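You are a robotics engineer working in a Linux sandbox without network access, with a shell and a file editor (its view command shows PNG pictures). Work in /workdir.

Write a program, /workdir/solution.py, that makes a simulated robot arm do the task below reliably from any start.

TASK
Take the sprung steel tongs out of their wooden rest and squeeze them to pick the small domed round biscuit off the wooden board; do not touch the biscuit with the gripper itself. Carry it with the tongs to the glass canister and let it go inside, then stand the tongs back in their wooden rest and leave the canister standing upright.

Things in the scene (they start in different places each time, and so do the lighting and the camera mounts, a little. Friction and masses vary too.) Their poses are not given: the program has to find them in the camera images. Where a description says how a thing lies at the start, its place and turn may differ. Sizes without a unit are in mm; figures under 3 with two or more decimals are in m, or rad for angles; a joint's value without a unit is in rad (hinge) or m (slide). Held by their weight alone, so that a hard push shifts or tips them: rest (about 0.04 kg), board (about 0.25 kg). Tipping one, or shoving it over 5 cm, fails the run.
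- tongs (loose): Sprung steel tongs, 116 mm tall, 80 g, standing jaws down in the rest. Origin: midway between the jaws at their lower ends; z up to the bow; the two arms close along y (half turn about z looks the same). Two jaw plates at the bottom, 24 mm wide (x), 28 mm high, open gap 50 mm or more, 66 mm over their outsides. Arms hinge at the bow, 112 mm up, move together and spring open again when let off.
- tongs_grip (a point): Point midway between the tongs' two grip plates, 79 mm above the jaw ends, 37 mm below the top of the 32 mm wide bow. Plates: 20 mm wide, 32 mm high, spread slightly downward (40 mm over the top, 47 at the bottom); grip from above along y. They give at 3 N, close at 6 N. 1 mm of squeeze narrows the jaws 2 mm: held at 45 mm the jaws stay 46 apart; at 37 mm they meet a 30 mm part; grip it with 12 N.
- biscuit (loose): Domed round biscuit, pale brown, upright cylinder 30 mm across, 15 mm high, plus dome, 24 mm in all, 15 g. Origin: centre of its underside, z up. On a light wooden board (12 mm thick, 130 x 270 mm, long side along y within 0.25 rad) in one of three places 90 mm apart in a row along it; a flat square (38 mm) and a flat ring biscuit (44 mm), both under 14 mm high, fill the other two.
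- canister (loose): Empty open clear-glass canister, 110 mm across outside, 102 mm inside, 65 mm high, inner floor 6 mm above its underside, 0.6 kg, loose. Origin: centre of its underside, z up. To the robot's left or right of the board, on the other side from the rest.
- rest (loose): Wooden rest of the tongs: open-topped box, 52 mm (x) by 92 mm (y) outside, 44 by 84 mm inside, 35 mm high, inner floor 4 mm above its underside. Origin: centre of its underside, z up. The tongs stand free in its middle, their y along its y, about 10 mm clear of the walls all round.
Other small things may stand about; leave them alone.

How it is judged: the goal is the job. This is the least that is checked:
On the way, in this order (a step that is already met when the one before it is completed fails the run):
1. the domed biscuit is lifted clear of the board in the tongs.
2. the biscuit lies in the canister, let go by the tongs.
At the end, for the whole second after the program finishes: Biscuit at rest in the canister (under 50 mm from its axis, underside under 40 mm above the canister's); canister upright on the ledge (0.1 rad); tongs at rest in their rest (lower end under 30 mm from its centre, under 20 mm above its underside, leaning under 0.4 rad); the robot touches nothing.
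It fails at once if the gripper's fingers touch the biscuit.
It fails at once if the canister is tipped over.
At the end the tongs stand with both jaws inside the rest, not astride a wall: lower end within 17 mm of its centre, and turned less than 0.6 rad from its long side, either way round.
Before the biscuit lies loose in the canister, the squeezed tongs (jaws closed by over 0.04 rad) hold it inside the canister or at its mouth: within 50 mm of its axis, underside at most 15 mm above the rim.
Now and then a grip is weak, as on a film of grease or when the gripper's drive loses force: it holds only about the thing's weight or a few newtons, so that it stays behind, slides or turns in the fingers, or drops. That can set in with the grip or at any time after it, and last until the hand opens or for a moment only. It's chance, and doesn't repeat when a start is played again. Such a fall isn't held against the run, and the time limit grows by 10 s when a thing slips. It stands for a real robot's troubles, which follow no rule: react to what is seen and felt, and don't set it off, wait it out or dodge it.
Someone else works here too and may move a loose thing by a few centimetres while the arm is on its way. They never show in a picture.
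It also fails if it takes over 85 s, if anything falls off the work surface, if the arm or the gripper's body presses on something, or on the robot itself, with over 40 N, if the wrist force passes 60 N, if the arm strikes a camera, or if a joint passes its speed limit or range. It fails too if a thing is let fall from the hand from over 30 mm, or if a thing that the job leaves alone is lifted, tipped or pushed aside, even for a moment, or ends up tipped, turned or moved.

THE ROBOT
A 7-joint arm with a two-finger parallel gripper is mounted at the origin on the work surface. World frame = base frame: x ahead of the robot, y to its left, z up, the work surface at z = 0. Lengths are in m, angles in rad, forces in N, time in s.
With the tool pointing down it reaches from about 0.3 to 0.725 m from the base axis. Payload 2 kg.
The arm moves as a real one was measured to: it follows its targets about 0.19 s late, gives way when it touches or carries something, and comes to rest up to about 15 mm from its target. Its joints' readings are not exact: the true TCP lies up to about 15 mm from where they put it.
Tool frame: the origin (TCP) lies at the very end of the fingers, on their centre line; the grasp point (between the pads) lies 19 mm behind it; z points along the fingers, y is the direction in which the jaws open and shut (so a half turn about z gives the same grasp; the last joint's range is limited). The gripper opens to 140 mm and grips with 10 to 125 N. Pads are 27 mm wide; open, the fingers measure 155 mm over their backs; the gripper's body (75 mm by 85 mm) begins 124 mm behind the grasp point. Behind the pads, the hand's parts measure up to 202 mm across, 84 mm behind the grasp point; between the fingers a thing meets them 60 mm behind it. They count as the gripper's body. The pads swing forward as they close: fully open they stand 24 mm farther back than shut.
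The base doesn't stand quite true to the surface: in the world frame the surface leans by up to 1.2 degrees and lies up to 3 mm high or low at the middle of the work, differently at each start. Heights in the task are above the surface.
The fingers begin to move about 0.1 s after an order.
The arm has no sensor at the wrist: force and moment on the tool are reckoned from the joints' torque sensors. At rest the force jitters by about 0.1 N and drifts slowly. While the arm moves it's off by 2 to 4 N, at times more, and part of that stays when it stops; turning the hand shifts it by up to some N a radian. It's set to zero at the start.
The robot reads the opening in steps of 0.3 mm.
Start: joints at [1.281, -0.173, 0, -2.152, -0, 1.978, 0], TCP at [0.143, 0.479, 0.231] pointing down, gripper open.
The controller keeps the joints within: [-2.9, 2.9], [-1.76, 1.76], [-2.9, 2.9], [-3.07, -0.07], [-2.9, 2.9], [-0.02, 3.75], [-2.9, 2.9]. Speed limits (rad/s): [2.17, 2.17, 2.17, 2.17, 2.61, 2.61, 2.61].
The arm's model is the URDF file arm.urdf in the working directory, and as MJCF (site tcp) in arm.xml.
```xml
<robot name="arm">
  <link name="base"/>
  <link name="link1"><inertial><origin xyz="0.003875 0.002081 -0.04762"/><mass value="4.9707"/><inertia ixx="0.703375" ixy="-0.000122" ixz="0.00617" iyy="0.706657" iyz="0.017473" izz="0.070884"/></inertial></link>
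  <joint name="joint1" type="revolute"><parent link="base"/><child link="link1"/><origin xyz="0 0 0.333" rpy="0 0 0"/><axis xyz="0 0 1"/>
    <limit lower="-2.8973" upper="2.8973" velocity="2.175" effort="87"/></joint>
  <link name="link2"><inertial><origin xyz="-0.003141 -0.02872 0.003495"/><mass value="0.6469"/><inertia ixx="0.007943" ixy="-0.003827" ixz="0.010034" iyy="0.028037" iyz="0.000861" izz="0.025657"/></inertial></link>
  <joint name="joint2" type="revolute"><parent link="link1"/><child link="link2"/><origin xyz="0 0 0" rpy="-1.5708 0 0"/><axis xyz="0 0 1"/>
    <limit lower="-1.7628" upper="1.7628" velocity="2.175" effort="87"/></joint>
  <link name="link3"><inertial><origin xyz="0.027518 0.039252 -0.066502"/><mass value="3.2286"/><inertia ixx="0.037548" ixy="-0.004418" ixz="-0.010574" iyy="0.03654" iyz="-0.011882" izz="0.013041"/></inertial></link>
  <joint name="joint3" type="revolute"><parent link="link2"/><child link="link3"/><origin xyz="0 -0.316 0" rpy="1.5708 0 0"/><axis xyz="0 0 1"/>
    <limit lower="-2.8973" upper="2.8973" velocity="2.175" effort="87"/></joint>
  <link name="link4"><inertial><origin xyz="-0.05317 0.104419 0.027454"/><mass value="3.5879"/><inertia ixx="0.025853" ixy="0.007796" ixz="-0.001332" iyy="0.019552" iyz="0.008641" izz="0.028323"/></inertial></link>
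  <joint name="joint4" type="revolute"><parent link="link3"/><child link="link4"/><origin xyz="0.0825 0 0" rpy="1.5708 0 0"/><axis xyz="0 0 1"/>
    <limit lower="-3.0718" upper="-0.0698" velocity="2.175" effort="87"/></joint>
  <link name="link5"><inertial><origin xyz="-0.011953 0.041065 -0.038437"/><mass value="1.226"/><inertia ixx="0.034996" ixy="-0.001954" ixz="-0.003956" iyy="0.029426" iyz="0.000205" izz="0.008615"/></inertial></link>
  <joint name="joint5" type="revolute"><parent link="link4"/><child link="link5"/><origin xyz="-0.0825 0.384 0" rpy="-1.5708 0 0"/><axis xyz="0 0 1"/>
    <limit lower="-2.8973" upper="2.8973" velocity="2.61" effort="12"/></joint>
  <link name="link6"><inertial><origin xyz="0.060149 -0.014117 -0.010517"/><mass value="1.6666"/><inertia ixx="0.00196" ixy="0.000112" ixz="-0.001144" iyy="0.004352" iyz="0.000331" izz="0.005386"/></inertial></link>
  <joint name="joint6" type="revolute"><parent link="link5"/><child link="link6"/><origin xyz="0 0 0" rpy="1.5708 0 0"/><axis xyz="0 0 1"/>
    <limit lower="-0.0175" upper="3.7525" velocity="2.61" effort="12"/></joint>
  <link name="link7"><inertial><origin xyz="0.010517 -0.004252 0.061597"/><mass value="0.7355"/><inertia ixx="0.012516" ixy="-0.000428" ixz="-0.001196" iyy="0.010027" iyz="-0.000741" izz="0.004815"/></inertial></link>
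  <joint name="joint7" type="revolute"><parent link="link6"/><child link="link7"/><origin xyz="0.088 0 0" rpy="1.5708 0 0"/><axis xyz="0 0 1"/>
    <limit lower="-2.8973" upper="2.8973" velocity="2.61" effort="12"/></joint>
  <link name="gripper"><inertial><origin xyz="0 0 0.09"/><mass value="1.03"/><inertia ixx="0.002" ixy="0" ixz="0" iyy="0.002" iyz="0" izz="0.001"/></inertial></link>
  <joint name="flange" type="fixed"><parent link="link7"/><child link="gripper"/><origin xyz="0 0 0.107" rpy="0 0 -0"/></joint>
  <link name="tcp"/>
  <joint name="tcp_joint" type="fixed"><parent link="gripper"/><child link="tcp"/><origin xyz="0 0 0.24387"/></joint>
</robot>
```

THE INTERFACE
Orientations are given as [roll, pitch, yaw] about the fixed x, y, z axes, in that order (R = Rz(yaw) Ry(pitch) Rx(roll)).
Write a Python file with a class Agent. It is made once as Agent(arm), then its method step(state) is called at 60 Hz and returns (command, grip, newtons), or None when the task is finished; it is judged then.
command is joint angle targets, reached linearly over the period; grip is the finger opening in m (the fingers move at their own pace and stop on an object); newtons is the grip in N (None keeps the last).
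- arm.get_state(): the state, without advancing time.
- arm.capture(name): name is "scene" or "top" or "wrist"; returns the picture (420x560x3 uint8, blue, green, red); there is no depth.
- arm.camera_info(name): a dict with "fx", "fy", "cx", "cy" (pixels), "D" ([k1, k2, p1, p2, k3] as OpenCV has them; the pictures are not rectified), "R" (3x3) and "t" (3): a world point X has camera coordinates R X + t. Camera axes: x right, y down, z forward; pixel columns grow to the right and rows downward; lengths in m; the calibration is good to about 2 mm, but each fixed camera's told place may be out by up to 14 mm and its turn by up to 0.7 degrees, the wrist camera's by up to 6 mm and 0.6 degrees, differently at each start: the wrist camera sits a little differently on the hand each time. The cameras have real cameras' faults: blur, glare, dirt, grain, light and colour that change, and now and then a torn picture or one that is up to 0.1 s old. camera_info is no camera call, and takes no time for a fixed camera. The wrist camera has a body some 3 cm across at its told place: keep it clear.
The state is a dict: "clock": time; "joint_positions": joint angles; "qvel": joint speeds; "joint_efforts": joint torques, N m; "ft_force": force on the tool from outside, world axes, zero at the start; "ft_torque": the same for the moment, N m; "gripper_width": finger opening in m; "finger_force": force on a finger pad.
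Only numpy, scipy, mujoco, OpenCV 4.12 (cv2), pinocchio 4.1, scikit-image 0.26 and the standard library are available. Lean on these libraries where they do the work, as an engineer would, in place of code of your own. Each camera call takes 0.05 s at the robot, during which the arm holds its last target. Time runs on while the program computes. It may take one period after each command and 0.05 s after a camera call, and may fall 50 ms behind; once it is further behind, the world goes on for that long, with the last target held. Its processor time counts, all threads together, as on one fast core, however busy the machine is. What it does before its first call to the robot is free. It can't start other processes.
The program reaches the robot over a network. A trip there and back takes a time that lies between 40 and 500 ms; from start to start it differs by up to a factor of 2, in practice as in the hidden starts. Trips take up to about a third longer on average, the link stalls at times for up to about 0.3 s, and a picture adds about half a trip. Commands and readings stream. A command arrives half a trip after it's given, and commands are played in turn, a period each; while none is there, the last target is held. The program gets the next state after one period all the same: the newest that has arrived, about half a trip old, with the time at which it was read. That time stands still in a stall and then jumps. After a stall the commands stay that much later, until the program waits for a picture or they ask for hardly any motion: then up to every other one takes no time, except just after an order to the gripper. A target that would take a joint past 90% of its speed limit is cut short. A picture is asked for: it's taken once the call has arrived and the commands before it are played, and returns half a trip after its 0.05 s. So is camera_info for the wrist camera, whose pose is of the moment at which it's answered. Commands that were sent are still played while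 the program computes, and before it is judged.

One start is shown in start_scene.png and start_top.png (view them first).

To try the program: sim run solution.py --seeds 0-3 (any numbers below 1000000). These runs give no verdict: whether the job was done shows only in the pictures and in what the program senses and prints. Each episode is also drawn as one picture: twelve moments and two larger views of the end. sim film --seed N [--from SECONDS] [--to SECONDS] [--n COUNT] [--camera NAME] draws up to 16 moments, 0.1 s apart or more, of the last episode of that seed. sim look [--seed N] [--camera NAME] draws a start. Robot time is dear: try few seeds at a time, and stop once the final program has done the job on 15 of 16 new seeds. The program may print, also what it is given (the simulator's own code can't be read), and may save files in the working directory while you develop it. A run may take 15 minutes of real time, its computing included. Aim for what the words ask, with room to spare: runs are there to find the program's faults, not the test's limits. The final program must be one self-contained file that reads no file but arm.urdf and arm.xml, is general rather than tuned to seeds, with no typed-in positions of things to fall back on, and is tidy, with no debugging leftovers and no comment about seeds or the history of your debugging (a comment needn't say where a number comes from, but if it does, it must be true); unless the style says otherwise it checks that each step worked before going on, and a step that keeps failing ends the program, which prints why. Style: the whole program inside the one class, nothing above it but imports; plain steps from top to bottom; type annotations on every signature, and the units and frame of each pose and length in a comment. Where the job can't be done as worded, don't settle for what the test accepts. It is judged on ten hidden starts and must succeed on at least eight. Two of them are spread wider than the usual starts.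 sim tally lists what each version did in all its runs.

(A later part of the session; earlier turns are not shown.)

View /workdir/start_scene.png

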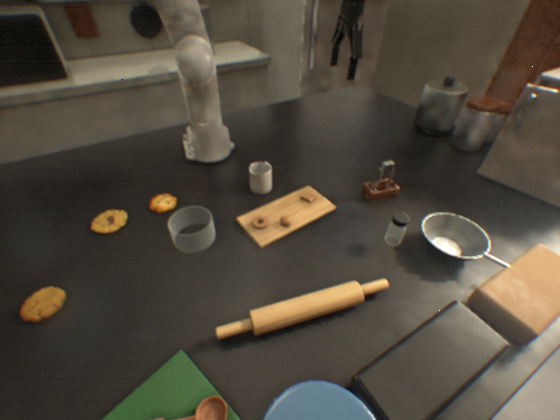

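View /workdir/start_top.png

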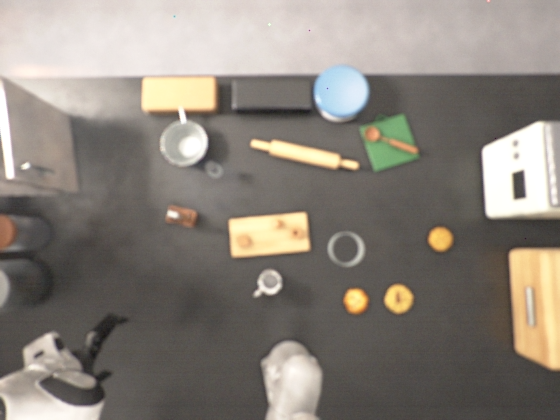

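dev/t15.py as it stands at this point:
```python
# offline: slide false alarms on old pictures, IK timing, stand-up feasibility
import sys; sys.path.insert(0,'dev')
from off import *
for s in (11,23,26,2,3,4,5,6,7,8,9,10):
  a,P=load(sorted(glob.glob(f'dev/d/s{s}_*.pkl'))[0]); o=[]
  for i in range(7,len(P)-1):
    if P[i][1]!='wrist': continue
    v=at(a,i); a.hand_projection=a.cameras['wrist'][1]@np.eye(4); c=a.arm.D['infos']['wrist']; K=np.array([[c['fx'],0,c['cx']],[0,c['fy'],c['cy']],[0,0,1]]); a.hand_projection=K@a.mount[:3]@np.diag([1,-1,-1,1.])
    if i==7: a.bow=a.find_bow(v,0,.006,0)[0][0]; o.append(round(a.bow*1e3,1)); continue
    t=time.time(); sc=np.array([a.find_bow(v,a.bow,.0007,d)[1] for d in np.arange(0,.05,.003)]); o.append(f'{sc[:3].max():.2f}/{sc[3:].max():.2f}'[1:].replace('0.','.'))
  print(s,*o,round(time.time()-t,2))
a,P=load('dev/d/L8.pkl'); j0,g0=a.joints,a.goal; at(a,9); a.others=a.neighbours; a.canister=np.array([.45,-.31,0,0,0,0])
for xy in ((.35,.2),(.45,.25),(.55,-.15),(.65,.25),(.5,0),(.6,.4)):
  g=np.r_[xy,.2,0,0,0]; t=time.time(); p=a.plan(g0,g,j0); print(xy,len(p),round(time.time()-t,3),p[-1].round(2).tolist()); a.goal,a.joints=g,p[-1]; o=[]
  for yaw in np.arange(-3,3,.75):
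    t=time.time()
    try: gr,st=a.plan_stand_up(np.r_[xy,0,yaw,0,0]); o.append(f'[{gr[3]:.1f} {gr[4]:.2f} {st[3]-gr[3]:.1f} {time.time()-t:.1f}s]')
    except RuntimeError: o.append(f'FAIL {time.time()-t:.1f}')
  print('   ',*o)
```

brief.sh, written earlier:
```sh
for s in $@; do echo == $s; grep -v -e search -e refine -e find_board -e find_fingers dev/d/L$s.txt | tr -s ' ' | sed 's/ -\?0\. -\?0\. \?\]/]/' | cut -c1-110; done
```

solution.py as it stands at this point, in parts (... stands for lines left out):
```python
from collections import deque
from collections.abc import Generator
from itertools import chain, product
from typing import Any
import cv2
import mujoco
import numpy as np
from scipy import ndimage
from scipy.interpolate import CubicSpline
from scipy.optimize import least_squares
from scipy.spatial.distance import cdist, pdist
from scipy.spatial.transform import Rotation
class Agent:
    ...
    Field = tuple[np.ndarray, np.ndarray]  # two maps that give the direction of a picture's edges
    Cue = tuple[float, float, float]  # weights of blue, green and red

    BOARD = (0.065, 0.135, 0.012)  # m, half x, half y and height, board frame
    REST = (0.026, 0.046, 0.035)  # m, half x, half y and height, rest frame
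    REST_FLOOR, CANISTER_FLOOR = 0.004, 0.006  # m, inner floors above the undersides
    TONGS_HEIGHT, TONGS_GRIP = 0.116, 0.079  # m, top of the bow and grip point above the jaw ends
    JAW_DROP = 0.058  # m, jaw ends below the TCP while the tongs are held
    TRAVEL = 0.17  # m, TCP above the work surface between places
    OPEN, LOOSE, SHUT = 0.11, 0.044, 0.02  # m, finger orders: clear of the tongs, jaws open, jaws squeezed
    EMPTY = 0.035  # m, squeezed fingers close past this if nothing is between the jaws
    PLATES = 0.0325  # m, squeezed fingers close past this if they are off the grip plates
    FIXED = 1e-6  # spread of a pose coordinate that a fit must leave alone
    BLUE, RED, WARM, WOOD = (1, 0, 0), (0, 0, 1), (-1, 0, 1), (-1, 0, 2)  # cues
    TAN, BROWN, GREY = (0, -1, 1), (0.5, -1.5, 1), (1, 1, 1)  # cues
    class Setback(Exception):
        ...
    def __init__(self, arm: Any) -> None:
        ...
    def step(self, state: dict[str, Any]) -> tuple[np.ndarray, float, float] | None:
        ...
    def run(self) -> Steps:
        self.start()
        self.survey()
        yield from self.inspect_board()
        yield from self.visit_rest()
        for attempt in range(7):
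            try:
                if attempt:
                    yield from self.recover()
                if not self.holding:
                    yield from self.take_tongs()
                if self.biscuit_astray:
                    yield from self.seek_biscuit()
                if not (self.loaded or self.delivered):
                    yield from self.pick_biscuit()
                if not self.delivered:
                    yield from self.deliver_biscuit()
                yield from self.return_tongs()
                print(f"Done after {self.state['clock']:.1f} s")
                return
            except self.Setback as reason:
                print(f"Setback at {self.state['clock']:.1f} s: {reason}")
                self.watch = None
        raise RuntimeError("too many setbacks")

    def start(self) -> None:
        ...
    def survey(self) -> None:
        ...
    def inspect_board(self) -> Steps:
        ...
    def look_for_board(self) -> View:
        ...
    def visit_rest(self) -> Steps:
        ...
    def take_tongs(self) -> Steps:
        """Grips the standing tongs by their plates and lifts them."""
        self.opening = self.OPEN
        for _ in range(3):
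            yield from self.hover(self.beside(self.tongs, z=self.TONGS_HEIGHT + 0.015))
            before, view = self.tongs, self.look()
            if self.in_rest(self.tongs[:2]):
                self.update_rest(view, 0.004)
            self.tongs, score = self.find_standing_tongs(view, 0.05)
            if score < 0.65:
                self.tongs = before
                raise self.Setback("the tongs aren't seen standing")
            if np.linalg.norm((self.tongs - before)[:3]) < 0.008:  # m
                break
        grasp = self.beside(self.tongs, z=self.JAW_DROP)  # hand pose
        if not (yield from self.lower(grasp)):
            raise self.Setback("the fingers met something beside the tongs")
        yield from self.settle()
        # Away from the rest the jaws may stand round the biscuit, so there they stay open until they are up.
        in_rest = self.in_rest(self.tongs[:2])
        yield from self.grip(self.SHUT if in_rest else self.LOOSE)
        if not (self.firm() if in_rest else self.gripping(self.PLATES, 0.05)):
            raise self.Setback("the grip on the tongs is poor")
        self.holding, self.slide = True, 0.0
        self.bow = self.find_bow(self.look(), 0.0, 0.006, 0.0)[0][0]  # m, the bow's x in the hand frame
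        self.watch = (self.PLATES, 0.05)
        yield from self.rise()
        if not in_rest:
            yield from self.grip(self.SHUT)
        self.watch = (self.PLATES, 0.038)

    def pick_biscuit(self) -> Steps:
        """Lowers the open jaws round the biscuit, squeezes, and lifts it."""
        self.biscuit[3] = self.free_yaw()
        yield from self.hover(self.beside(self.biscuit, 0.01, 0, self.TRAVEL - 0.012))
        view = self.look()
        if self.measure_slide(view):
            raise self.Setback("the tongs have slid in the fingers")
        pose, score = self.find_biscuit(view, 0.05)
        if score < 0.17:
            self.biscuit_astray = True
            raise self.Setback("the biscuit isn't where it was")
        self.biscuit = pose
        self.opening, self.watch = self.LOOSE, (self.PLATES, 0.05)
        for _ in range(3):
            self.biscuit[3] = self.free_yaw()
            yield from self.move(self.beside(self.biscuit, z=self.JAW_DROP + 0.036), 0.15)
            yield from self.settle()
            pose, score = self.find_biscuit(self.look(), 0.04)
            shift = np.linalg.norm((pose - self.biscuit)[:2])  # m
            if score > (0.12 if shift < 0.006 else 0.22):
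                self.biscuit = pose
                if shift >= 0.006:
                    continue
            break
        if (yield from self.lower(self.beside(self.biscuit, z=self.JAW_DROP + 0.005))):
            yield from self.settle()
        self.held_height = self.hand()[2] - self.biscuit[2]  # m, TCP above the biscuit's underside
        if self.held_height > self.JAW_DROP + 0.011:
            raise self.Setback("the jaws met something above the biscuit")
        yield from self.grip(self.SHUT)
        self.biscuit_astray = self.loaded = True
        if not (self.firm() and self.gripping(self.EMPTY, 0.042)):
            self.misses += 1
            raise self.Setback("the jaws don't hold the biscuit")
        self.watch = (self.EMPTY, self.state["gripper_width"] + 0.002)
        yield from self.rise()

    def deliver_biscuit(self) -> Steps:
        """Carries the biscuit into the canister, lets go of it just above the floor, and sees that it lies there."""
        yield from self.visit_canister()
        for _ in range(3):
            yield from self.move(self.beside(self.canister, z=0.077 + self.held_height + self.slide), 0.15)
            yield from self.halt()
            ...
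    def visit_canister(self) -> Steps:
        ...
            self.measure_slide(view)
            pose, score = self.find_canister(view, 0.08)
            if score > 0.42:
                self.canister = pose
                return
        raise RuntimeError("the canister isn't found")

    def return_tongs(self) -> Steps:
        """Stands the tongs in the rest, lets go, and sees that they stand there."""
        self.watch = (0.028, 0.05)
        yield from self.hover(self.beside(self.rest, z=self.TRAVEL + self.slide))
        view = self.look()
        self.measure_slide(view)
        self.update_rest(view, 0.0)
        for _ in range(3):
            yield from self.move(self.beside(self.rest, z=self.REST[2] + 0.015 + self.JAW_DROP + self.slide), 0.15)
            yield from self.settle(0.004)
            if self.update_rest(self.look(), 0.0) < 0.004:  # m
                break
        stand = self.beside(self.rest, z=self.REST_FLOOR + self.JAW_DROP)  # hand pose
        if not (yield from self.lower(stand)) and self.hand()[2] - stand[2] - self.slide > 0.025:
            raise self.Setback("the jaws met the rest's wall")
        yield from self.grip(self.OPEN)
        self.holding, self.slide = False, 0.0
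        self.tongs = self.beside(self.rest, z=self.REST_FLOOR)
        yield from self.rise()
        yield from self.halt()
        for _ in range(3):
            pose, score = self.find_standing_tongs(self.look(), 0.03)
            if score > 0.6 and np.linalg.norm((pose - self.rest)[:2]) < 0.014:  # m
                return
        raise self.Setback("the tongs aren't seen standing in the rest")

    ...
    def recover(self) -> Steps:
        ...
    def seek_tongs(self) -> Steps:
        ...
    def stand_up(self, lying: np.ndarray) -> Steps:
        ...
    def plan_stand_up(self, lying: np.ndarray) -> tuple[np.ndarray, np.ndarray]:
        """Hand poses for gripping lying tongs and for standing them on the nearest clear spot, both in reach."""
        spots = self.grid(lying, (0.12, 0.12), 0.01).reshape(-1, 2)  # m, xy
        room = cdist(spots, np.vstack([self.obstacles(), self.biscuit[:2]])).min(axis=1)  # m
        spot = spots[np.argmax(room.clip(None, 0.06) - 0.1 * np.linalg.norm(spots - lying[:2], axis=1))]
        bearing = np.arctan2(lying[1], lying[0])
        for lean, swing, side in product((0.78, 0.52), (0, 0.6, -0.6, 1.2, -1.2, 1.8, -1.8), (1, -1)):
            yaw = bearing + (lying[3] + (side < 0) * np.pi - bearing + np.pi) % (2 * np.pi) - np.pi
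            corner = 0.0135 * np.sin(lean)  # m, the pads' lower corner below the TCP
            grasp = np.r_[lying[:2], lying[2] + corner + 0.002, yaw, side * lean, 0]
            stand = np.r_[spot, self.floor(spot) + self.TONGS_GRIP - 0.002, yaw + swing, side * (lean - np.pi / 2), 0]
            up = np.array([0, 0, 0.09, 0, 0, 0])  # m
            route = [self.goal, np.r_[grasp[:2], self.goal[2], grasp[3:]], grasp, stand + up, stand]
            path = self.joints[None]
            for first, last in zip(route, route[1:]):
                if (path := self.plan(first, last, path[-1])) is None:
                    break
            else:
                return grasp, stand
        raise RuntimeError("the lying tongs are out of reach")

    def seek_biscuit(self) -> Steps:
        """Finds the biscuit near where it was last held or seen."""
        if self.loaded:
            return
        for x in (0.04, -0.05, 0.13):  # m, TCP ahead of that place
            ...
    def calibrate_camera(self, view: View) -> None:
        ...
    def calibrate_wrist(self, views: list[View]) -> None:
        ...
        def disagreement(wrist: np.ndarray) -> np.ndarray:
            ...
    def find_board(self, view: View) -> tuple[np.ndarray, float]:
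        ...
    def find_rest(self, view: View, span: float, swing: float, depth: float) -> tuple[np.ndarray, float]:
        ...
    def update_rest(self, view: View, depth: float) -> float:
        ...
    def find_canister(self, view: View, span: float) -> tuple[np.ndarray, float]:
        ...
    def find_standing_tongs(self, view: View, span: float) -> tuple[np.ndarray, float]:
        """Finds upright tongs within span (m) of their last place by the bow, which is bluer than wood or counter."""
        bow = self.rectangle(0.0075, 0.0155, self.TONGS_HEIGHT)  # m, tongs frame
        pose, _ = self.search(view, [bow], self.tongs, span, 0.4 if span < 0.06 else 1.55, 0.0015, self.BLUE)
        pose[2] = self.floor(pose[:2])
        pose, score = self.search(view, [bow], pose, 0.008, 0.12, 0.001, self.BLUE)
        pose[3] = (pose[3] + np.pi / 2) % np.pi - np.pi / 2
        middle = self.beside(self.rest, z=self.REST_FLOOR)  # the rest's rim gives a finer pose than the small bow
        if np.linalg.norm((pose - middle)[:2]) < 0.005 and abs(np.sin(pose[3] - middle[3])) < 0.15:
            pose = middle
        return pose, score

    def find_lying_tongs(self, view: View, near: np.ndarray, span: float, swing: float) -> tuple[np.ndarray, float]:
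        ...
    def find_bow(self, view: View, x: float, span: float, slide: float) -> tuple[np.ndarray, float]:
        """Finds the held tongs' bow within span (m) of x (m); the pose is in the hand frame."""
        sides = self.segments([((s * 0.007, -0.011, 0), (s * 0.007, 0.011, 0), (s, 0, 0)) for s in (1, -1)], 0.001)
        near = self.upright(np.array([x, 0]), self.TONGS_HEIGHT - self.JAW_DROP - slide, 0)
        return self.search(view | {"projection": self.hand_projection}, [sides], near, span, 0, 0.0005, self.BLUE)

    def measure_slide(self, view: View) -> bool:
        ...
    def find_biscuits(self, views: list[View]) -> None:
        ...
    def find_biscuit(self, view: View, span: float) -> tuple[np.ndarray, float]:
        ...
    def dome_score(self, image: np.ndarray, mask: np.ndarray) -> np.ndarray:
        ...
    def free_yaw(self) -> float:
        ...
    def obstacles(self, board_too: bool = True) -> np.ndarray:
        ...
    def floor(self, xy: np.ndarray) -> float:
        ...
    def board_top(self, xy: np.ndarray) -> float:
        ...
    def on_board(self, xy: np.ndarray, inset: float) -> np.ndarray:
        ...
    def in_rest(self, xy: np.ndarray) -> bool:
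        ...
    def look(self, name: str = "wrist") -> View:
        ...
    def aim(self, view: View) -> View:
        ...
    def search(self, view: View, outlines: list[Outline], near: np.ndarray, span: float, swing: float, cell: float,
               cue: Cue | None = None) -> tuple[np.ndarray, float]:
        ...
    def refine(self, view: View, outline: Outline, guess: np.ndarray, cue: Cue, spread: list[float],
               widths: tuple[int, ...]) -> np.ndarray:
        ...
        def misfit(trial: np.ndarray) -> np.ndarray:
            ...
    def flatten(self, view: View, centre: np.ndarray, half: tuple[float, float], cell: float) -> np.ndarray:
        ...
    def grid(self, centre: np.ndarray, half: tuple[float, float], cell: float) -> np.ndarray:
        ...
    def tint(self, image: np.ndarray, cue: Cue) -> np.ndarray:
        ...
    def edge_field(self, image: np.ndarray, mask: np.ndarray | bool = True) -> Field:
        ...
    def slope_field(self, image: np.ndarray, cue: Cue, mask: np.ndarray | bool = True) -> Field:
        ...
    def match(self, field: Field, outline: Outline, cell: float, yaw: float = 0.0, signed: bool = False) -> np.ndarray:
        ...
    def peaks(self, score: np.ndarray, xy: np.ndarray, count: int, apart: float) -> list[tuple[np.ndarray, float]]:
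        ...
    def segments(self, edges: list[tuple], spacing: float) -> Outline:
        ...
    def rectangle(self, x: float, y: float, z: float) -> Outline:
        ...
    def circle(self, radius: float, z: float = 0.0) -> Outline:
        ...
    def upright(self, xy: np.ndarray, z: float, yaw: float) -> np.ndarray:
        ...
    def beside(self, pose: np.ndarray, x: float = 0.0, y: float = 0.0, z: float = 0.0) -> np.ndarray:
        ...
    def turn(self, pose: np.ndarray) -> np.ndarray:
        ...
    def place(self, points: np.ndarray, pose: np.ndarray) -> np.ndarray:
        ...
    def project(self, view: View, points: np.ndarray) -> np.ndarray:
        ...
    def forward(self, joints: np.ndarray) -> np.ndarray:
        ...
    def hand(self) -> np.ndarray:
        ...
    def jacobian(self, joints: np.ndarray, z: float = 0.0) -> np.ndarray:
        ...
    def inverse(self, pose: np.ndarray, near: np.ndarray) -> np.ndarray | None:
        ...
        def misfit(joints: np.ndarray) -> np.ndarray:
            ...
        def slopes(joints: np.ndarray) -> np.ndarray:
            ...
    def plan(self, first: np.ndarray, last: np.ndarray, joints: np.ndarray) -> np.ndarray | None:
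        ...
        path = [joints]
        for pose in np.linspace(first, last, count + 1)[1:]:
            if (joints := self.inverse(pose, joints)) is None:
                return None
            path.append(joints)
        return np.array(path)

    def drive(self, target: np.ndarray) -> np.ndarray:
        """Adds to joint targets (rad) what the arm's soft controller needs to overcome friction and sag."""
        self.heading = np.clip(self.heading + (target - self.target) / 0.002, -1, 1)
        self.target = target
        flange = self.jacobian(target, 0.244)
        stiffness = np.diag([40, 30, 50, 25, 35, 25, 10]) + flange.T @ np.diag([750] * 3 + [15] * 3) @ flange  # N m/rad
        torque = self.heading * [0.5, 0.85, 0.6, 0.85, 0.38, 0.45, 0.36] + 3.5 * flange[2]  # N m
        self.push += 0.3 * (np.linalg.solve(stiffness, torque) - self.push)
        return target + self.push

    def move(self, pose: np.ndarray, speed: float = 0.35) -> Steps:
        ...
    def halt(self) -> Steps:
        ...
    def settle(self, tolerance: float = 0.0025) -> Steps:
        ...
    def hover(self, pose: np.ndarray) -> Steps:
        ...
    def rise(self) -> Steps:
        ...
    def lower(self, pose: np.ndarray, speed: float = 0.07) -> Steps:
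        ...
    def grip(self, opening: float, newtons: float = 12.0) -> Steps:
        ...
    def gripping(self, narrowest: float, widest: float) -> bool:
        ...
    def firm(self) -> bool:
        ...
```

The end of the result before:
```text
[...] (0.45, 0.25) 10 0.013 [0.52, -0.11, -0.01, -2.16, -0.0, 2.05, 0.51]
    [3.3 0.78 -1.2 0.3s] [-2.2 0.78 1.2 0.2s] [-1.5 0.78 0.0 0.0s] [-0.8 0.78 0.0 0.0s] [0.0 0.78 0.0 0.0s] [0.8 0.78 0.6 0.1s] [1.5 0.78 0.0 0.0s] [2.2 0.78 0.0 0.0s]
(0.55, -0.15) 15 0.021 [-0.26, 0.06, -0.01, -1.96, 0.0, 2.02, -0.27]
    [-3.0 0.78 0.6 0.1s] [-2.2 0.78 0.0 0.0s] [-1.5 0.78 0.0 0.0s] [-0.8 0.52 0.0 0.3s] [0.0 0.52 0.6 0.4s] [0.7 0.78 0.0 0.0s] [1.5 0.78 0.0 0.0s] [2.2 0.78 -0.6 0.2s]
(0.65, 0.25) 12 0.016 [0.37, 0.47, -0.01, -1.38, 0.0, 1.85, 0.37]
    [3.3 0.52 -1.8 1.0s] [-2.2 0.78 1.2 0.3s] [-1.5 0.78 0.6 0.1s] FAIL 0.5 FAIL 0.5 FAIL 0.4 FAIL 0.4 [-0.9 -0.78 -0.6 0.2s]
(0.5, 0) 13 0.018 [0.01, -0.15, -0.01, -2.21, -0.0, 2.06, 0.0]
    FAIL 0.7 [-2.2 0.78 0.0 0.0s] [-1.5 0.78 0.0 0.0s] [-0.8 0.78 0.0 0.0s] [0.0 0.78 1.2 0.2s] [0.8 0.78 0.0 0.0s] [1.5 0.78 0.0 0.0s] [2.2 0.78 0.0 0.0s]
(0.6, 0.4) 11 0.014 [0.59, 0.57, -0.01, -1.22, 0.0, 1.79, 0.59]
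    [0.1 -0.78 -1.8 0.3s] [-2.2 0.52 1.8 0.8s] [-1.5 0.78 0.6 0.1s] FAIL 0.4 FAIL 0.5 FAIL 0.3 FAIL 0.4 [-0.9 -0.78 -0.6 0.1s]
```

```bash
cd /workdir; python - <<'E'
exec(open('dev/ed.py').read())
rep("""        for lean, swing, side in product((0.78, 0.52), (0, 0.6, -0.6, 1.2, -1.2, 1.8, -1.8), (1, -1)):
            yaw = bearing + (lying[3] + (side < 0) * np.pi - bearing + np.pi) % (2 * np.pi) - np.pi
            corner = 0.0135 * np.sin(lean)  # m, the pads' lower corner below the TCP
            grasp = np.r_[lying[:2], lying[2] + corner + 0.002, yaw, side * lean, 0]
            stand = np.r_[spot, self.floor(spot) + self.TONGS_GRIP - 0.002, yaw + swing, side * (lean - np.pi / 2), 0]
            up = np.array([0, 0, 0.09, 0, 0, 0])  # m
            route = [self.goal, np.r_[grasp[:2], self.goal[2], grasp[3:]], grasp, stand + up, stand]
            path = self.joints[None]
            for first, last in zip(route, route[1:]):
                if (path := self.plan(first, last, path[-1])) is None:
                    break
            else:
                return grasp, stand
        raise RuntimeError("the lying tongs are out of reach")
""","""        up = np.array([0, 0, 0.09, 0, 0, 0])  # m
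        for pitch in (0.78, -0.78, 0.52, -0.52, -0.26, 0.26):
            yaw = bearing + (lying[3] + (pitch < 0) * np.pi - bearing + np.pi) % (2 * np.pi) - np.pi
            corner = 0.0135 * abs(np.sin(pitch))  # m, the pads' lower corner below the TCP
            grasp = np.r_[lying[:2], lying[2] + corner + 0.002, yaw, pitch, 0]
            lifted = np.r_[grasp[:2], self.goal[2], grasp[3:]]
            if (joints := self.follow([self.goal, lifted, grasp, lifted], self.joints)) is None:
                continue
            for swing in (0, 0.6, -0.6, 1.2, -1.2, 1.8, -1.8):
                height = self.floor(spot) + self.TONGS_GRIP - 0.002  # m
                stand = np.r_[spot, height, yaw + swing, pitch - np.copysign(np.pi / 2, pitch), 0]
                if self.follow([lifted, stand + up, stand, stand + 1.2 * up], joints) is not None:
                    return grasp, stand
        raise RuntimeError("the lying tongs are out of reach")
""")
rep("    def drive(",'''    def follow(self, route: list[np.ndarray], joints: np.ndarray) -> np.ndarray | None:
        """The joint angles at the end of a route of hand poses; None if it leaves the reach."""
        for first, last in zip(route, route[1:]):
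            if (path := self.plan(first, last, joints)) is None:
                return None
            joints = path[-1]
        return joints

    def drive(''')
save()
E
python dev/t15.py | tail -12
cat > dev/inject.txt <<'E'

def _spot(s):
    end = s.board[1] + np.sign(s.rest[1] - s.board[1]) * .135
    return np.r_[(s.rest[0] + s.board[0]) / 2 - .07, (s.rest[1] + end) / 2, s.board[2], 0.3, 0, 0]
_step = Agent.step
def _istep(s, st):
    out = _step(s, st)
    if out is not None and getattr(s, 'force', None) and st['clock'] < s.force[1]: out = (out[0], s.force[0], out[2])
    return out
Agent.step = _istep
def _once(name, f):
    orig = getattr(Agent, name)
    def g(s, *a, **k):
        if not getattr(s, '_did' + name, False) and (r := f(s)) is not None:
            setattr(s, '_did' + name, True); s.note('INJECT', name); yield from r
        return (yield from orig(s, *a, **k))
    setattr(Agent, name, g)
def _let(s, w, T=.8):
    s.force = (w, s.state['clock'] + T)
    for _ in range(90): yield
def _topple(s, yaw, pitch):
    p = _spot(s); p[3] = yaw
    yield from s.move(s.beside(p, z=.17)); yield from s.move(s.beside(p, z=.072) + [0, 0, 0, 0, pitch, 0], .2); yield from s.halt()
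    yield from _let(s, .1, 1.5)
def _biscuit_table(s):
    p = _spot(s)
    yield from s.move(s.beside(p, z=.17)); yield from s.move(s.beside(p, z=.083) + [0, 0, 0, 0, .35, 0], .2); yield from s.halt()
    yield from _let(s, .045, .5)
def _nop(s):
    yield
def _stay(s):
    s.force = (.07, s.state['clock'] + 1.0); yield
if MODE == 'stay': _once('rise', lambda s: _stay(s) if s.holding else None)
if MODE == 'topple': _once('pick_biscuit', lambda s: _topple(s, .3, .45))
if MODE == 'topple2': _once('deliver_biscuit', lambda s: _topple(s, 1.1, -.45))
if MODE == 'standing': _once('return_tongs', lambda s: _topple(s, .5, 0))
if MODE == 'table': _once('deliver_biscuit', _biscuit_table)
if MODE == 'slide':
    _lower = Agent.lower
    def _l(s, pose, *a):
        if not hasattr(s, '_hi'): s._hi = 1; pose = pose + [0, 0, .02, 0, 0, 0]
        return (yield from _lower(s, pose, *a))
    Agent.lower = _l
    def _ref(s): s.bow = -.001; yield
    _once('pick_biscuit', _ref)
E
cat > dev/go.sh <<'E'
#!/bin/bash
# go.sh seeds [mode]
cd /workdir; f=dev/run$2.py; cat solution.py dev/wrap.txt > $f; [ -n "$2" ] && { echo "MODE='$2'"; cat dev/inject.txt; } >> $f
sim run $f --seeds $1 > dev/last$2.txt; cat dev/last$2.txt >> dev/all.txt; echo "## $2"; grep -v -e drawn -e printed: -e KEY dev/last$2.txt
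awk '/^seed/{s=$2} /KEY/{sub(":","",s); print s,$2}' dev/last$2.txt | while read s k; do mv dev/d/r_$k.pkl dev/d/n${s}_$k.pkl; mv dev/d/r_$k.txt dev/d/n${s}_$k.txt; ln -sf n${s}_$k.pkl dev/d/L$s.pkl; ln -sf n${s}_$k.txt dev/d/L$s.txt; done
E
dev/go.sh 13,2; bash dev/brief.sh 13 2
```

```text
(0.35, 0.2) 10 0.017 [0.53, -0.45, -0.01, -2.5, -0.0, 2.05, 0.52]
    [0.1 -0.26 0.0 0.1s] [0.9 -0.26 0.0 0.1s] [-1.5 0.78 0.0 0.1s] [-0.8 0.78 0.0 0.1s] [0.0 0.78 -0.6 0.1s] [0.8 0.78 0.6 0.1s] [1.5 0.78 0.0 0.1s] [2.2 0.78 0.0 0.1s]
(0.45, 0.25) 10 0.013 [0.52, -0.11, -0.01, -2.16, -0.0, 2.05, 0.51]
    [3.3 0.78 -0.6 0.1s] [-2.2 0.78 0.6 0.1s] [-1.5 0.78 0.0 0.1s] [-0.8 0.78 0.0 0.1s] [0.0 0.78 0.0 0.1s] [0.8 0.78 0.6 0.1s] [1.5 0.78 0.0 0.1s] [2.2 0.78 0.0 0.1s]
(0.55, -0.15) 15 0.022 [-0.26, 0.06, -0.01, -1.96, 0.0, 2.02, -0.27]
    [-3.0 0.78 0.6 0.1s] [-2.2 0.78 0.0 0.1s] [-1.5 0.78 0.0 0.1s] [-0.8 0.52 0.0 0.1s] [0.0 0.52 0.6 0.1s] [0.7 0.78 0.0 0.1s] [1.5 0.78 0.0 0.1s] [2.2 0.78 -0.6 0.1s]
(0.65, 0.25) 12 0.017 [0.37, 0.47, -0.01, -1.38, 0.0, 1.85, 0.37]
    [3.3 0.78 -1.2 0.1s] [-2.2 0.78 1.2 0.1s] [-1.5 0.78 0.6 0.1s] [2.4 -0.26 0.0 0.1s] FAIL 0.1 FAIL 0.1 [-1.6 -0.26 0.0 0.1s] [-0.9 -0.78 -0.6 0.1s]
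(0.5, 0) 13 0.02 [0.01, -0.15, -0.01, -2.21, -0.0, 2.06, 0.0]
    [0.1 -0.26 0.6 0.2s] [-2.2 0.78 0.0 0.1s] [-1.5 0.78 0.0 0.1s] [-0.8 0.78 0.0 0.1s] [0.0 0.78 1.2 0.1s] [0.8 0.78 0.0 0.1s] [1.5 0.78 0.0 0.1s] [2.2 0.78 0.0 0.1s]
(0.6, 0.4) 11 0.015 [0.59, 0.57, -0.01, -1.22, 0.0, 1.79, 0.59]
    [0.1 -0.78 -1.8 0.2s] [-2.2 0.78 1.8 0.1s] [-1.5 0.78 0.6 0.1s] [2.4 -0.26 0.0 0.1s] FAIL 0.1 FAIL 0.1 FAIL 0.1 [-0.9 -0.78 -0.6 0.1s]
## 
seed 13: ran (46.35 s, 2.42 s of it while the program computed)
  peaks (forces smoothed over 0.04 s; joint_speed as a share of its limit): {'wrist_N': 4.97, 'joint_speed': 0.41}; upsets: ['canister was moved 32 mm at 26.7 s']
    Done after 44.5 s
seed 2: ran (57.97 s, 10.18 s of it while the program computed)
  peaks (forces smoothed over 0.04 s; joint_speed as a share of its limit): {'wrist_N': 2.51, 'joint_speed': 0.44}
    Setback at 12.0 s: the tongs aren't seen standing
    Setback at 19.4 s: the tongs aren't seen standing
    Setback at 26.7 s: the tongs aren't seen standing
    Setback at 34.0 s: the tongs aren't seen standing
    Setback at 41.4 s: the tongs aren't seen standing
    Setback at 48.6 s: the tongs aren't seen standing
    Setback at 55.8 s: the tongs aren't seen standing
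    Stopped: too many setbacks
2 run
== 13
 6.5 p3 find_biscuits None
 10.1 p4 find_rest [ 435.9 -350.5 5.7 -215.] 0.75
 11.9 p5 find_rest [ 436.4 -350.1 5.4 -215.6] 0.79
 11.9 p5 find_standing_tongs [ 436.4 -350.1 9.4 -215.6] 0.77
 14.7 p5 lower True dFz 2.2 [ 0.5 -0.1 1.8]
 15.0 p5 settle 0.3 s [ 0.7 -0.2 1.9] F [ 4. 2. -0.3]
 16.5 p5 grip (0.02,) 35.2 11.6 F [3.3 1.7 2.8]
 19.9 p7 measure_slide False
 19.9 p7 find_biscuit [474.5 -14.6 14.9 81.1] 0.44
 21.9 p7 settle 0.9 s [ 0.2 -0.5 -1.9] F [3. 2.5 0.8]
 21.9 p8 find_biscuit [474.5 -15.6 14.9 81.1] 0.32
 23.5 p8 lower True dFz 4.4 [0.2 0.3 0.6]
 23.9 p8 settle 0.5 s [0.2 0.3 0.6] F [2.2 2.5 0.7]
 24.8 p8 grip (0.02,) 36.1 13.3 F [2.2 1.7 2.1]
 28.1 p9 measure_slide False
 28.1 p9 find_canister [561.2 272.7 5.9 -0.] 0.63
 29.8 p10 find_canister [561.6 272.1 5.2 -0.] 0.61
 31.7 p10 lower True dFz 3.5 [-0.6 -0.4 -0.9]
 32.4 p10 grip (0.044,) 44.1 3.1 F [3.5 1.6 0.7]
 33.9 p11 find_biscuit [557.6 271.1 11.2 -0.] 0.4
 37.8 p12 measure_slide False
 37.8 p12 find_rest [ 436.2 -350.3 5.4 -216.4] 0.82
 39.6 p12 settle 0.8 s [ 0.8 0.6 -2.4] F [2.6 2.5 0.2]
 39.6 p13 find_rest [ 436.4 -349.8 5.4 -215.6] 0.75
 41.5 p13 lower True dFz 5.6 [ 1.1 -0.1 2.9]
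 42.9 p13 grip (0.11,) 110.1 0.0 F [4.2 3.8 1.4]
 44.5 p14 find_standing_tongs [ 436.4 -349.8 9.4 -215.6] 0.81
== 2
 6.5 p3 find_biscuits None
 10.1 p4 find_rest [ 462.8 315. 7.3 -357.8] 0.68
 12.0 p5 find_rest [ 463.1 315.5 7.2 -356.9] 0.74
 12.0 p5 find_standing_tongs [ 463.1 315.5 11.2 -356.9] 0.59
 13.2 p5 grip (0.11,) 110.1 0.0 F [-0.6 -1.5 1.1]
 14.8 p6 find_standing_tongs [ 463.1 315.5 11.2 -356.9] 0.55
 14.8 p6 find_lying_tongs [ 504.8 179.5 16.8 1877.6] 0.34
 14.8 p6 find_standing_tongs [ 463.1 315.5 11.2 -356.9] 0.55
 17.7 p7 find_standing_tongs [ 463.1 315.5 11.2 -356.9] 0.87
 19.4 p8 find_rest [ 463.1 315.4 6.9 -358.7] 0.75
 19.4 p8 find_standing_tongs [ 463.1 315.4 10.9 -358.7] 0.63
 20.5 p8 grip (0.11,) 110.1 0.0 F [-1.8 -1.1 -1.2]
 22.1 p9 find_standing_tongs [ 463.1 315.4 10.9 -358.7] 0.58
 22.1 p9 find_lying_tongs [ 505.1 179. 16.8 1878.5] 0.34
 22.1 p9 find_standing_tongs [ 463.1 315.4 10.9 -358.7] 0.57
 24.9 p10 find_standing_tongs [ 463.1 315.4 10.9 -358.7] 0.85
 26.7 p11 find_rest [ 463.2 315.4 6.9 -356.6] 0.76
 26.7 p11 find_standing_tongs [ 463.2 315.4 10.9 -356.6] 0.63
 27.9 p11 grip (0.11,) 110.1 0.0 F [-3. -3.2 -0.8]
 29.5 p12 find_standing_tongs [ 463.2 315.4 10.9 -356.6] 0.58
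 29.5 p12 find_lying_tongs [ 505.1 178.9 16.8 1876.7] 0.35
 29.5 p12 find_standing_tongs [ 463.2 315.4 10.9 -356.6] 0.58
 32.3 p13 find_standing_tongs [ 463.2 315.4 10.9 -356.6] 0.87
 34.0 p14 find_rest [ 463.1 315.4 7. -356.6] 0.76
 34.0 p14 find_standing_tongs [ 463.1 315.4 11. -356.6] 0.64
 35.1 p14 grip (0.11,) 110.1 0.0 F [-1.9 -2.4 -1.7]
 36.8 p15 find_standing_tongs [ 463.1 315.4 11. -356.6] 0.58
 36.8 p15 find_lying_tongs [ 504.2 191.9 17. 1817.9] 0.35
 36.8 p15 find_standing_tongs [ 463.1 315.4 11. -356.6] 0.58
 39.6 p16 find_standing_tongs [ 463.1 315.4 11. -356.6] 0.85
 41.4 p17 find_rest [ 463.1 315.5 7.1 -356.5] 0.76
 41.4 p17 find_standing_tongs [ 463.1 315.5 11.1 -356.5] 0.6
 42.6 p17 grip (0.11,) 110.1 0.0 F [-2.2 -1.3 -0.6]
 44.2 p18 find_standing_tongs [ 463.1 315.5 11.1 -356.5] 0.57
 44.2 p18 find_lying_tongs [ 505.1 178.9 16.8 1878.7] 0.34
 44.2 p18 find_standing_tongs [ 463.1 315.5 11.1 -356.5] 0.57
 46.9 p19 find_standing_tongs [ 463.1 315.5 11.1 -356.5] 0.85
 48.6 p20 find_rest [ 463.1 315.4 7. -356.5] 0.75
 48.6 p20 find_standing_tongs [ 463.1 315.4 11. -356.5] 0.62
 49.8 p20 grip (0.11,) 110.1 0.0 F [-1.7 -1.7 -0.9]
 51.4 p21 find_standing_tongs [ 463.1 315.4 11. -356.5] 0.59
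 51.4 p21 find_lying_tongs [ 504.1 192. 17. 1818.] 0.36
 51.4 p21 find_standing_tongs [ 463.1 315.4 11. -356.5] 0.59
 54.2 p22 find_standing_tongs [ 463.1 315.4 11. -356.5] 0.86
 55.8 p23 find_rest [ 463.1 315.4 7.1 -357.3] 0.76
 55.8 p23 find_standing_tongs [ 463.1 315.4 11.1 -357.3] 0.62
```

```bash
cd /workdir; python - <<'E'
exec(open('dev/ed.py').read())
rep("""        middle = self.beside(self.rest, z=self.REST_FLOOR)  # the rest's rim gives a finer pose than the small bow
        if np.linalg.norm((pose - middle)[:2]) < 0.005 and abs(np.sin(pose[3] - middle[3])) < 0.15:
            pose = middle
""","""        # A bow just over the rest's middle is no chance match, and the rim gives a finer pose than it does.
        middle = self.beside(self.rest, z=self.REST_FLOOR)
        if np.linalg.norm((pose - middle)[:2]) < 0.005 and abs(np.sin(pose[3] - middle[3])) < 0.15:
            return middle, score + 0.25
""")
rep("            if score < 0.65:\n","            if score < 0.6:\n")
rep("""            if score > 0.6 and np.linalg.norm((pose - self.rest)[:2]) < 0.014:  # m
                return
        raise self.Setback(""","""            if score > 0.45 and np.linalg.norm((pose - self.rest)[:2]) < 0.014:  # m
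                return
        if self.state["clock"] > 62:  # s
            raise RuntimeError("the tongs aren't seen standing in the rest, and there's no time to set them again")
        raise self.Setback(""")
rep("    JAW_DROP = 0.058  # m, jaw ends below the TCP while the tongs are held\n","    GRASP = 0.058  # m, TCP above the jaw ends for a grip on the plates\n")
rep("grasp = self.beside(self.tongs, z=self.JAW_DROP)","grasp = self.beside(self.tongs, z=self.GRASP)")
rep("        self.holding, self.slide = True, 0.0\n","        self.holding, self.slide = True, 0.0\n        self.drop = self.hand()[2] - self.tongs[2] + 0.001  # m, jaw ends below the TCP; squeezing lengthens the tongs\n")
rep("self.TONGS_HEIGHT - self.JAW_DROP - slide","self.TONGS_HEIGHT - self.GRASP - slide")
rep("self.JAW_DROP + 0.036","self.drop + 0.034"); rep("self.JAW_DROP + 0.005","self.drop + 0.004"); rep("self.JAW_DROP + 0.011","self.drop + 0.010")
s=s.replace("self.JAW_DROP","self.drop")
save()
E
(dev/go.sh 2 stay > dev/o1 &  dev/go.sh 14 topple > dev/o2 & dev/go.sh 15 table > dev/o3 & dev/go.sh 17 slide > dev/o4 & wait); cat dev/o[1-4]; bash dev/brief.sh 2 14 15 17
```

```text
## stay
seed 2: ran (58.03 s, 3.92 s of it while the program computed)
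  peaks (forces smoothed over 0.04 s; joint_speed as a share of its limit): {'wrist_N': 4.12, 'joint_speed': 0.5}; upsets: ['canister was moved 19 mm at 38.7 s']
    Setback at 17.4 s: the grip changed to 51.8 mm
    Done after 56.2 s
1 run
## topple
seed 14: stopped at 85.00 s: out of time (85.0 s, 3.69 s of it while the program computed)
  peaks (forces smoothed over 0.04 s; joint_speed as a share of its limit): {'wrist_N': 4.87, 'joint_speed': 0.55}
    Setback at 20.9 s: the grip changed to 41.7 mm
1 run
## table
seed 15: ran (59.07 s, 2.83 s of it while the program computed)
  peaks (forces smoothed over 0.04 s; joint_speed as a share of its limit): {'wrist_N': 3.86, 'joint_speed': 0.45}
    Setback at 27.8 s: the grip changed to 38.5 mm
    Done after 57.3 s
1 run
## slide
seed 17: ran (28.07 s, 5.18 s of it while the program computed)
  peaks (forces smoothed over 0.04 s; joint_speed as a share of its limit): {'wrist_N': 3.23, 'joint_speed': 0.45}
    Setback at 17.9 s: the grip changed to 43.5 mm
    Stopped: the tongs are lost: they are seen neither standing nor lying flat
1 run
== 2
 6.5 p3 find_biscuits None
 10.3 p4 find_rest [ 462.9 314.9 7.5 -358.1] 0.68
 12.2 p5 find_rest [ 463.2 315.4 7.3 -357.9] 0.76
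 12.2 p5 find_standing_tongs [ 463.2 315.4 11.3 -357.9] 0.81
 14.8 p5 lower True dFz 1.2 [ 0.4 -1.1 2. ]
 15.1 p5 settle 0.3 s [ 0.5 -1. 2.1] F [-1.8 -0.7 0.2]
 16.7 p5 grip (0.02,) 35.5 11.6 F [-1.3 -2.3 3.6]
 16.7 p6 INJECT rise
 19.1 p6 grip (0.02,) 20.1 0.0 F [-1.4 0.1 -0.9]
 20.5 p7 find_standing_tongs [ 463.2 315.4 11.3 -357.9] 0.75
 20.5 p7 find_lying_tongs [ 505.4 178.3 16.9 1877.5] 0.34
 20.5 p7 find_standing_tongs [ 463.2 315.4 11.3 -357.9] 0.75
 23.5 p8 find_rest [ 463.2 315.3 7.2 -355.6] 0.76
 23.5 p8 find_standing_tongs [ 463.2 315.3 11.2 -355.6] 0.84
 26.2 p8 lower True dFz 2.5 [-0.7 0.5 1.9]
 26.7 p8 settle 0.5 s [-0.6 0.7 2. ] F [-1.6 -2.3 0.4]
 28.2 p8 grip (0.02,) 35.5 11.6 F [-1.9 -1.9 4.1]
 31.6 p10 measure_slide False
 31.6 p10 find_biscuit [574.4 98.2 15.7 144.4] 0.42
 33.4 p10 settle 0.7 s [ 0.1 0.9 -1.5] F [-1.9 -1.5 -0.5]
 33.4 p11 find_biscuit [573.4 99.2 15.8 144.4] 0.35
 35.0 p11 lower True dFz 1.4 [-0.4 -0.3 -0.2]
 35.4 p11 settle 0.4 s [-0.2 -0.2 -0.1] F [-1.6 -2.1 -0.3]
 36.2 p11 grip (0.02,) 36.1 13.6 F [-1.2 -1.8 -0.9]
 39.5 p12 measure_slide False
 39.5 p12 find_canister [ 610.9 -256. 0.1 0.] 0.6
 41.3 p13 find_canister [ 611.5 -255.6 -0.2 0.] 0.65
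 43.2 p13 lower True dFz 2.9 [ 0. 1. -1.]
 44.0 p13 grip (0.044,) 44.1 3.1 F [-1.7 -1.1 -0.7]
 45.7 p14 find_biscuit [ 614.5 -253.6 5.8 0.] 0.4
 49.4 p15 measure_slide False
 49.4 p15 find_rest [ 463.5 315.1 7.2 -356.3] 0.77
 51.2 p15 settle 0.7 s [-0.2 -0.8 -2.3] F [-2.3 0. -0.2]
 51.2 p16 find_rest [ 463.2 315.4 7.2 -356.8] 0.74
 53.1 p16 lower True dFz 1.5 [-0.4 -1.2 0. ]
 54.5 p16 grip (0.11,) 110.1 0.0 F [-1.9 -0.9 0.6]
 56.2 p17 find_standing_tongs [ 463.2 315.4 11.2 -356.8] 1.01
== 14
 6.1 p3 find_biscuits None
 10.4 p4 find_rest [ 547.5 -337. 10.3 261.7] 0.74
 12.0 p5 find_rest [ 547.6 -337.1 10.2 263.4] 0.75
 12.0 p5 find_standing_tongs [ 547.6 -337.1 14.2 263.4] 1.05
 14.4 p5 lower True dFz 2.5 [1.4 1.7 2.2]
 15.3 p5 settle 0.9 s [0.3 0.7 0.9] F [0.5 0.4 0.4]
 16.9 p5 grip (0.02,) 35.5 11.6 F [-0.3 1.2 3.9]
 18.2 p6 INJECT pick_biscuit
 23.2 p6 grip (0.02,) 20.1 0.0 F [ 0.2 0.8 -0.5]
 24.7 p7 find_standing_tongs [ 509.1 -207. 9. -100.] 0.2
 24.7 p7 find_lying_tongs [ 567.6 -201. 8.8 58.3] 0.94
 24.7 p7 plan_stand_up [ 567.6 -201. 14.3 -3083.3 -260. 0. ] [ 567.6 -201. 85.9 -3083.3 1310.8 0. ]
 31.9 p7 settle 1.1 s [-0.1 0.4 -1. ] F [ 0.5 0.7 -0.6]
 31.9 p8 find_lying_tongs [ 571.6 -199.5 8.8 58.3] 0.94
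 33.7 p8 lower True dFz 1.8 [ 0.5 -0.2 3. ]
 34.6 p8 settle 0.9 s [-0.3 -0.1 0.9] F [1.6 0.3 0.2]
 35.8 p8 grip (0.02, 20.0) 29.6 20.0 F [ 0.1 -0.2 3.4]
 45.8 p8 lower True dFz 4.4 [-2.8 -0. -0.2]
 47.1 p8 grip (0.11,) 110.1 0.0 F [0.7 0.8 0.3]
 53.7 p9 find_standing_tongs [ 564.6 -200. 8.9 58.3] 0.85
 58.1 p9 lower True dFz 2.4 [ 1.8 4.1 -1.1]
 59.0 p9 settle 0.9 s [ 0. -0.8 -1.2] F [ 0.2 1.5 -0.3]
 60.2 p9 grip (0.044,) 44.1 3.4 F [-0.2 0.7 -0.3]
 62.4 p10 grip (0.02,) 33.7 11.9 F [ 0.3 -0.2 -2. ]
 64.3 p11 measure_slide False
 64.3 p11 find_biscuit [ 637.2 54.2 17.2 -189.1] 0.39
 66.8 p11 settle 1.4 s [ 2. -0. 1.1] F [-0.2 1.1 -1.6]
 66.8 p12 find_biscuit [ 638.2 52.2 17.2 -189.1] 0.31
 68.2 p12 lower True dFz 2.4 [-1.2 0.9 2.4]
 69.5 p12 settle 1.2 s [-1.2 -1.8 -1.3] F [ 0.4 0.5 -0.1]
 70.2 p12 grip (0.02,) 36.4 13.8 F [-0.1 1. 0. ]
 73.0 p13 measure_slide False
 73.0 p13 find_canister [455.3 196.8 1.8 -0.] 0.61
 74.3 p14 find_canister [455.7 196.8 1.3 -0.] 0.59
 76.1 p14 lower True dFz 1.3 [-0.4 -0.7 -0.7]
 76.7 p14 grip (0.044,) 44.1 3.2 F [-0. 1.1 -0.4]
 78.3 p15 find_biscuit [456.7 194.8 7.3 -0.] 0.4
== 15
 6.0 p3 find_biscuits None
 9.8 p4 find_rest [ 475. 297.2 6.4 -395.1] 0.75
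 11.6 p5 find_rest [ 475. 296.9 5.3 -395.7] 0.77
 11.6 p5 find_standing_tongs [ 475. 296.9 9.3 -395.7] 0.97
 14.1 p5 lower True dFz 1.4 [ 0.1 -0.6 2. ]
 14.4 p5 settle 0.3 s [ 0.3 -0.5 2.1] F [-0.9 -1.9 0.9]
 15.9 p5 grip (0.02,) 35.5 11.6 F [-0.3 -2.9 5.5]
 19.6 p7 measure_slide False
 19.6 p7 find_biscuit [ 435.4 -113.1 10.8 -339.7] 0.39
 21.2 p7 settle 0.6 s [-0.2 -0.5 -2.1] F [-0.2 -2.5 0.5]
 21.2 p8 find_biscuit [ 433.4 -115.1 10.8 -339.7] 0.29
 22.7 p8 lower True dFz 2.1 [-0.1 0. -0.1]
 23.0 p8 settle 0.3 s [-0. -0. -0.1] F [-1. -1.4 2. ]
 23.7 p8 grip (0.02,) 36.1 13.6 F [-1.2 -1.3 1. ]
 24.7 p8 INJECT deliver_biscuit
 29.5 p8 grip (0.02,) 33.7 12.2 F [-0.1 -1.4 -0.4]
 29.5 p9 measure_slide False
 31.0 p10 find_biscuit [398.7 189. 3.9 0.] 0.4
 32.6 p11 measure_slide False
 32.6 p11 find_biscuit [ 398.7 187. 3.8 -339.7] 0.4
 34.3 p11 settle 0.6 s [-0.5 -0.4 -1.8] F [-0.9 -2.4 2.1]
 34.3 p12 find_biscuit [ 398.7 187. 3.8 -339.7] 0.4
 36.0 p12 lower True dFz 1.4 [-0.5 -0.7 -0.1]
 36.5 p12 settle 0.5 s [-0.4 -0.6 -0. ] F [-0.7 -1.4 1.2]
 37.3 p12 grip (0.02,) 36.1 13.7 F [-0.7 -1.2 1.4]
 41.6 p13 measure_slide False
 41.6 p13 find_canister [ 461. -424.1 -5.5 -0.] 0.71
 43.0 p14 find_canister [ 461.1 -424.6 -6. -0.] 0.64
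 44.8 p14 lower True dFz 1.4 [-0.3 0.3 -0.8]
 45.4 p14 grip (0.044,) 44.1 3.1 F [ 1. -1.4 0.6]
 46.9 p15 find_biscuit [ 462.1 -423.6 0. -0.] 0.39
 51.0 p16 measure_slide False
 51.0 p16 find_rest [ 474.8 296.6 5.3 -397.4] 0.84
 52.6 p16 settle 0.6 s [ 0.8 -2.7 -2.8] F [-0.9 -1.9 1.1]
 52.6 p17 find_rest [ 475.1 297.2 5.3 -396.7] 0.7
 54.4 p17 lower True dFz 1.5 [ 0.6 -2.7 0.1]
 55.7 p17 grip (0.11,) 110.1 0.0 F [-0.9 -2.8 2.5]
 57.3 p18 find_standing_tongs [ 475.1 297.2 9.3 -396.7] 0.99
== 17
 5.4 p3 find_biscuits None
 8.9 p4 find_rest [ 570.4 268.7 11.4 -137.9] 0.74
 10.5 p5 find_rest [ 570.9 269. 11.1 -137.1] 0.82
 10.5 p5 find_standing_tongs [ 570.9 269. 15.1 -137.1] 0.89
 12.5 p5 lower True dFz 2.0 [ 0.3 -1.2 1.8]
 12.8 p5 settle 0.3 s [ 0.5 -1.1 1.8] F [ 1.3 -0.1 1.5]
 14.2 p5 grip (0.02,) 35.2 11.7 F [ 0.7 -1.2 3.5]
 15.3 p6 INJECT pick_biscuit
 17.3 p7 measure_slide False
 17.3 p7 find_biscuit [424.2 12.6 16.6 -2.7] 0.38
 19.0 p7 grip (0.02,) 20.1 0.0 F [1.6 0.6 0.5]
 20.1 p8 find_standing_tongs [434.6 10.1 16.7 -2.7] 0.36
 20.1 p8 find_lying_tongs [ 482.6 -30.9 16.9 -1633.9] 0.45
 20.1 p8 find_standing_tongs [ 356.1 87.6 6.3 -598.1] 0.48
 22.5 p9 find_standing_tongs [ 450.6 -27.9 16.6 -231.2] 0.49
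 22.5 p9 find_lying_tongs [ 379.1 60.1 6. -1633.9] 0.35
 22.5 p9 find_standing_tongs [ 450.6 -28.4 16.5 -182.3] 0.48
 25.3 p10 find_standing_tongs [433.6 12.6 16.7 117.3] 0.38
 25.3 p10 find_lying_tongs [ 488.1 -29.4 16.9 -1573.1] 0.45
 25.3 p10 find_standing_tongs [433.6 12.6 16.7 117.3] 0.38
```

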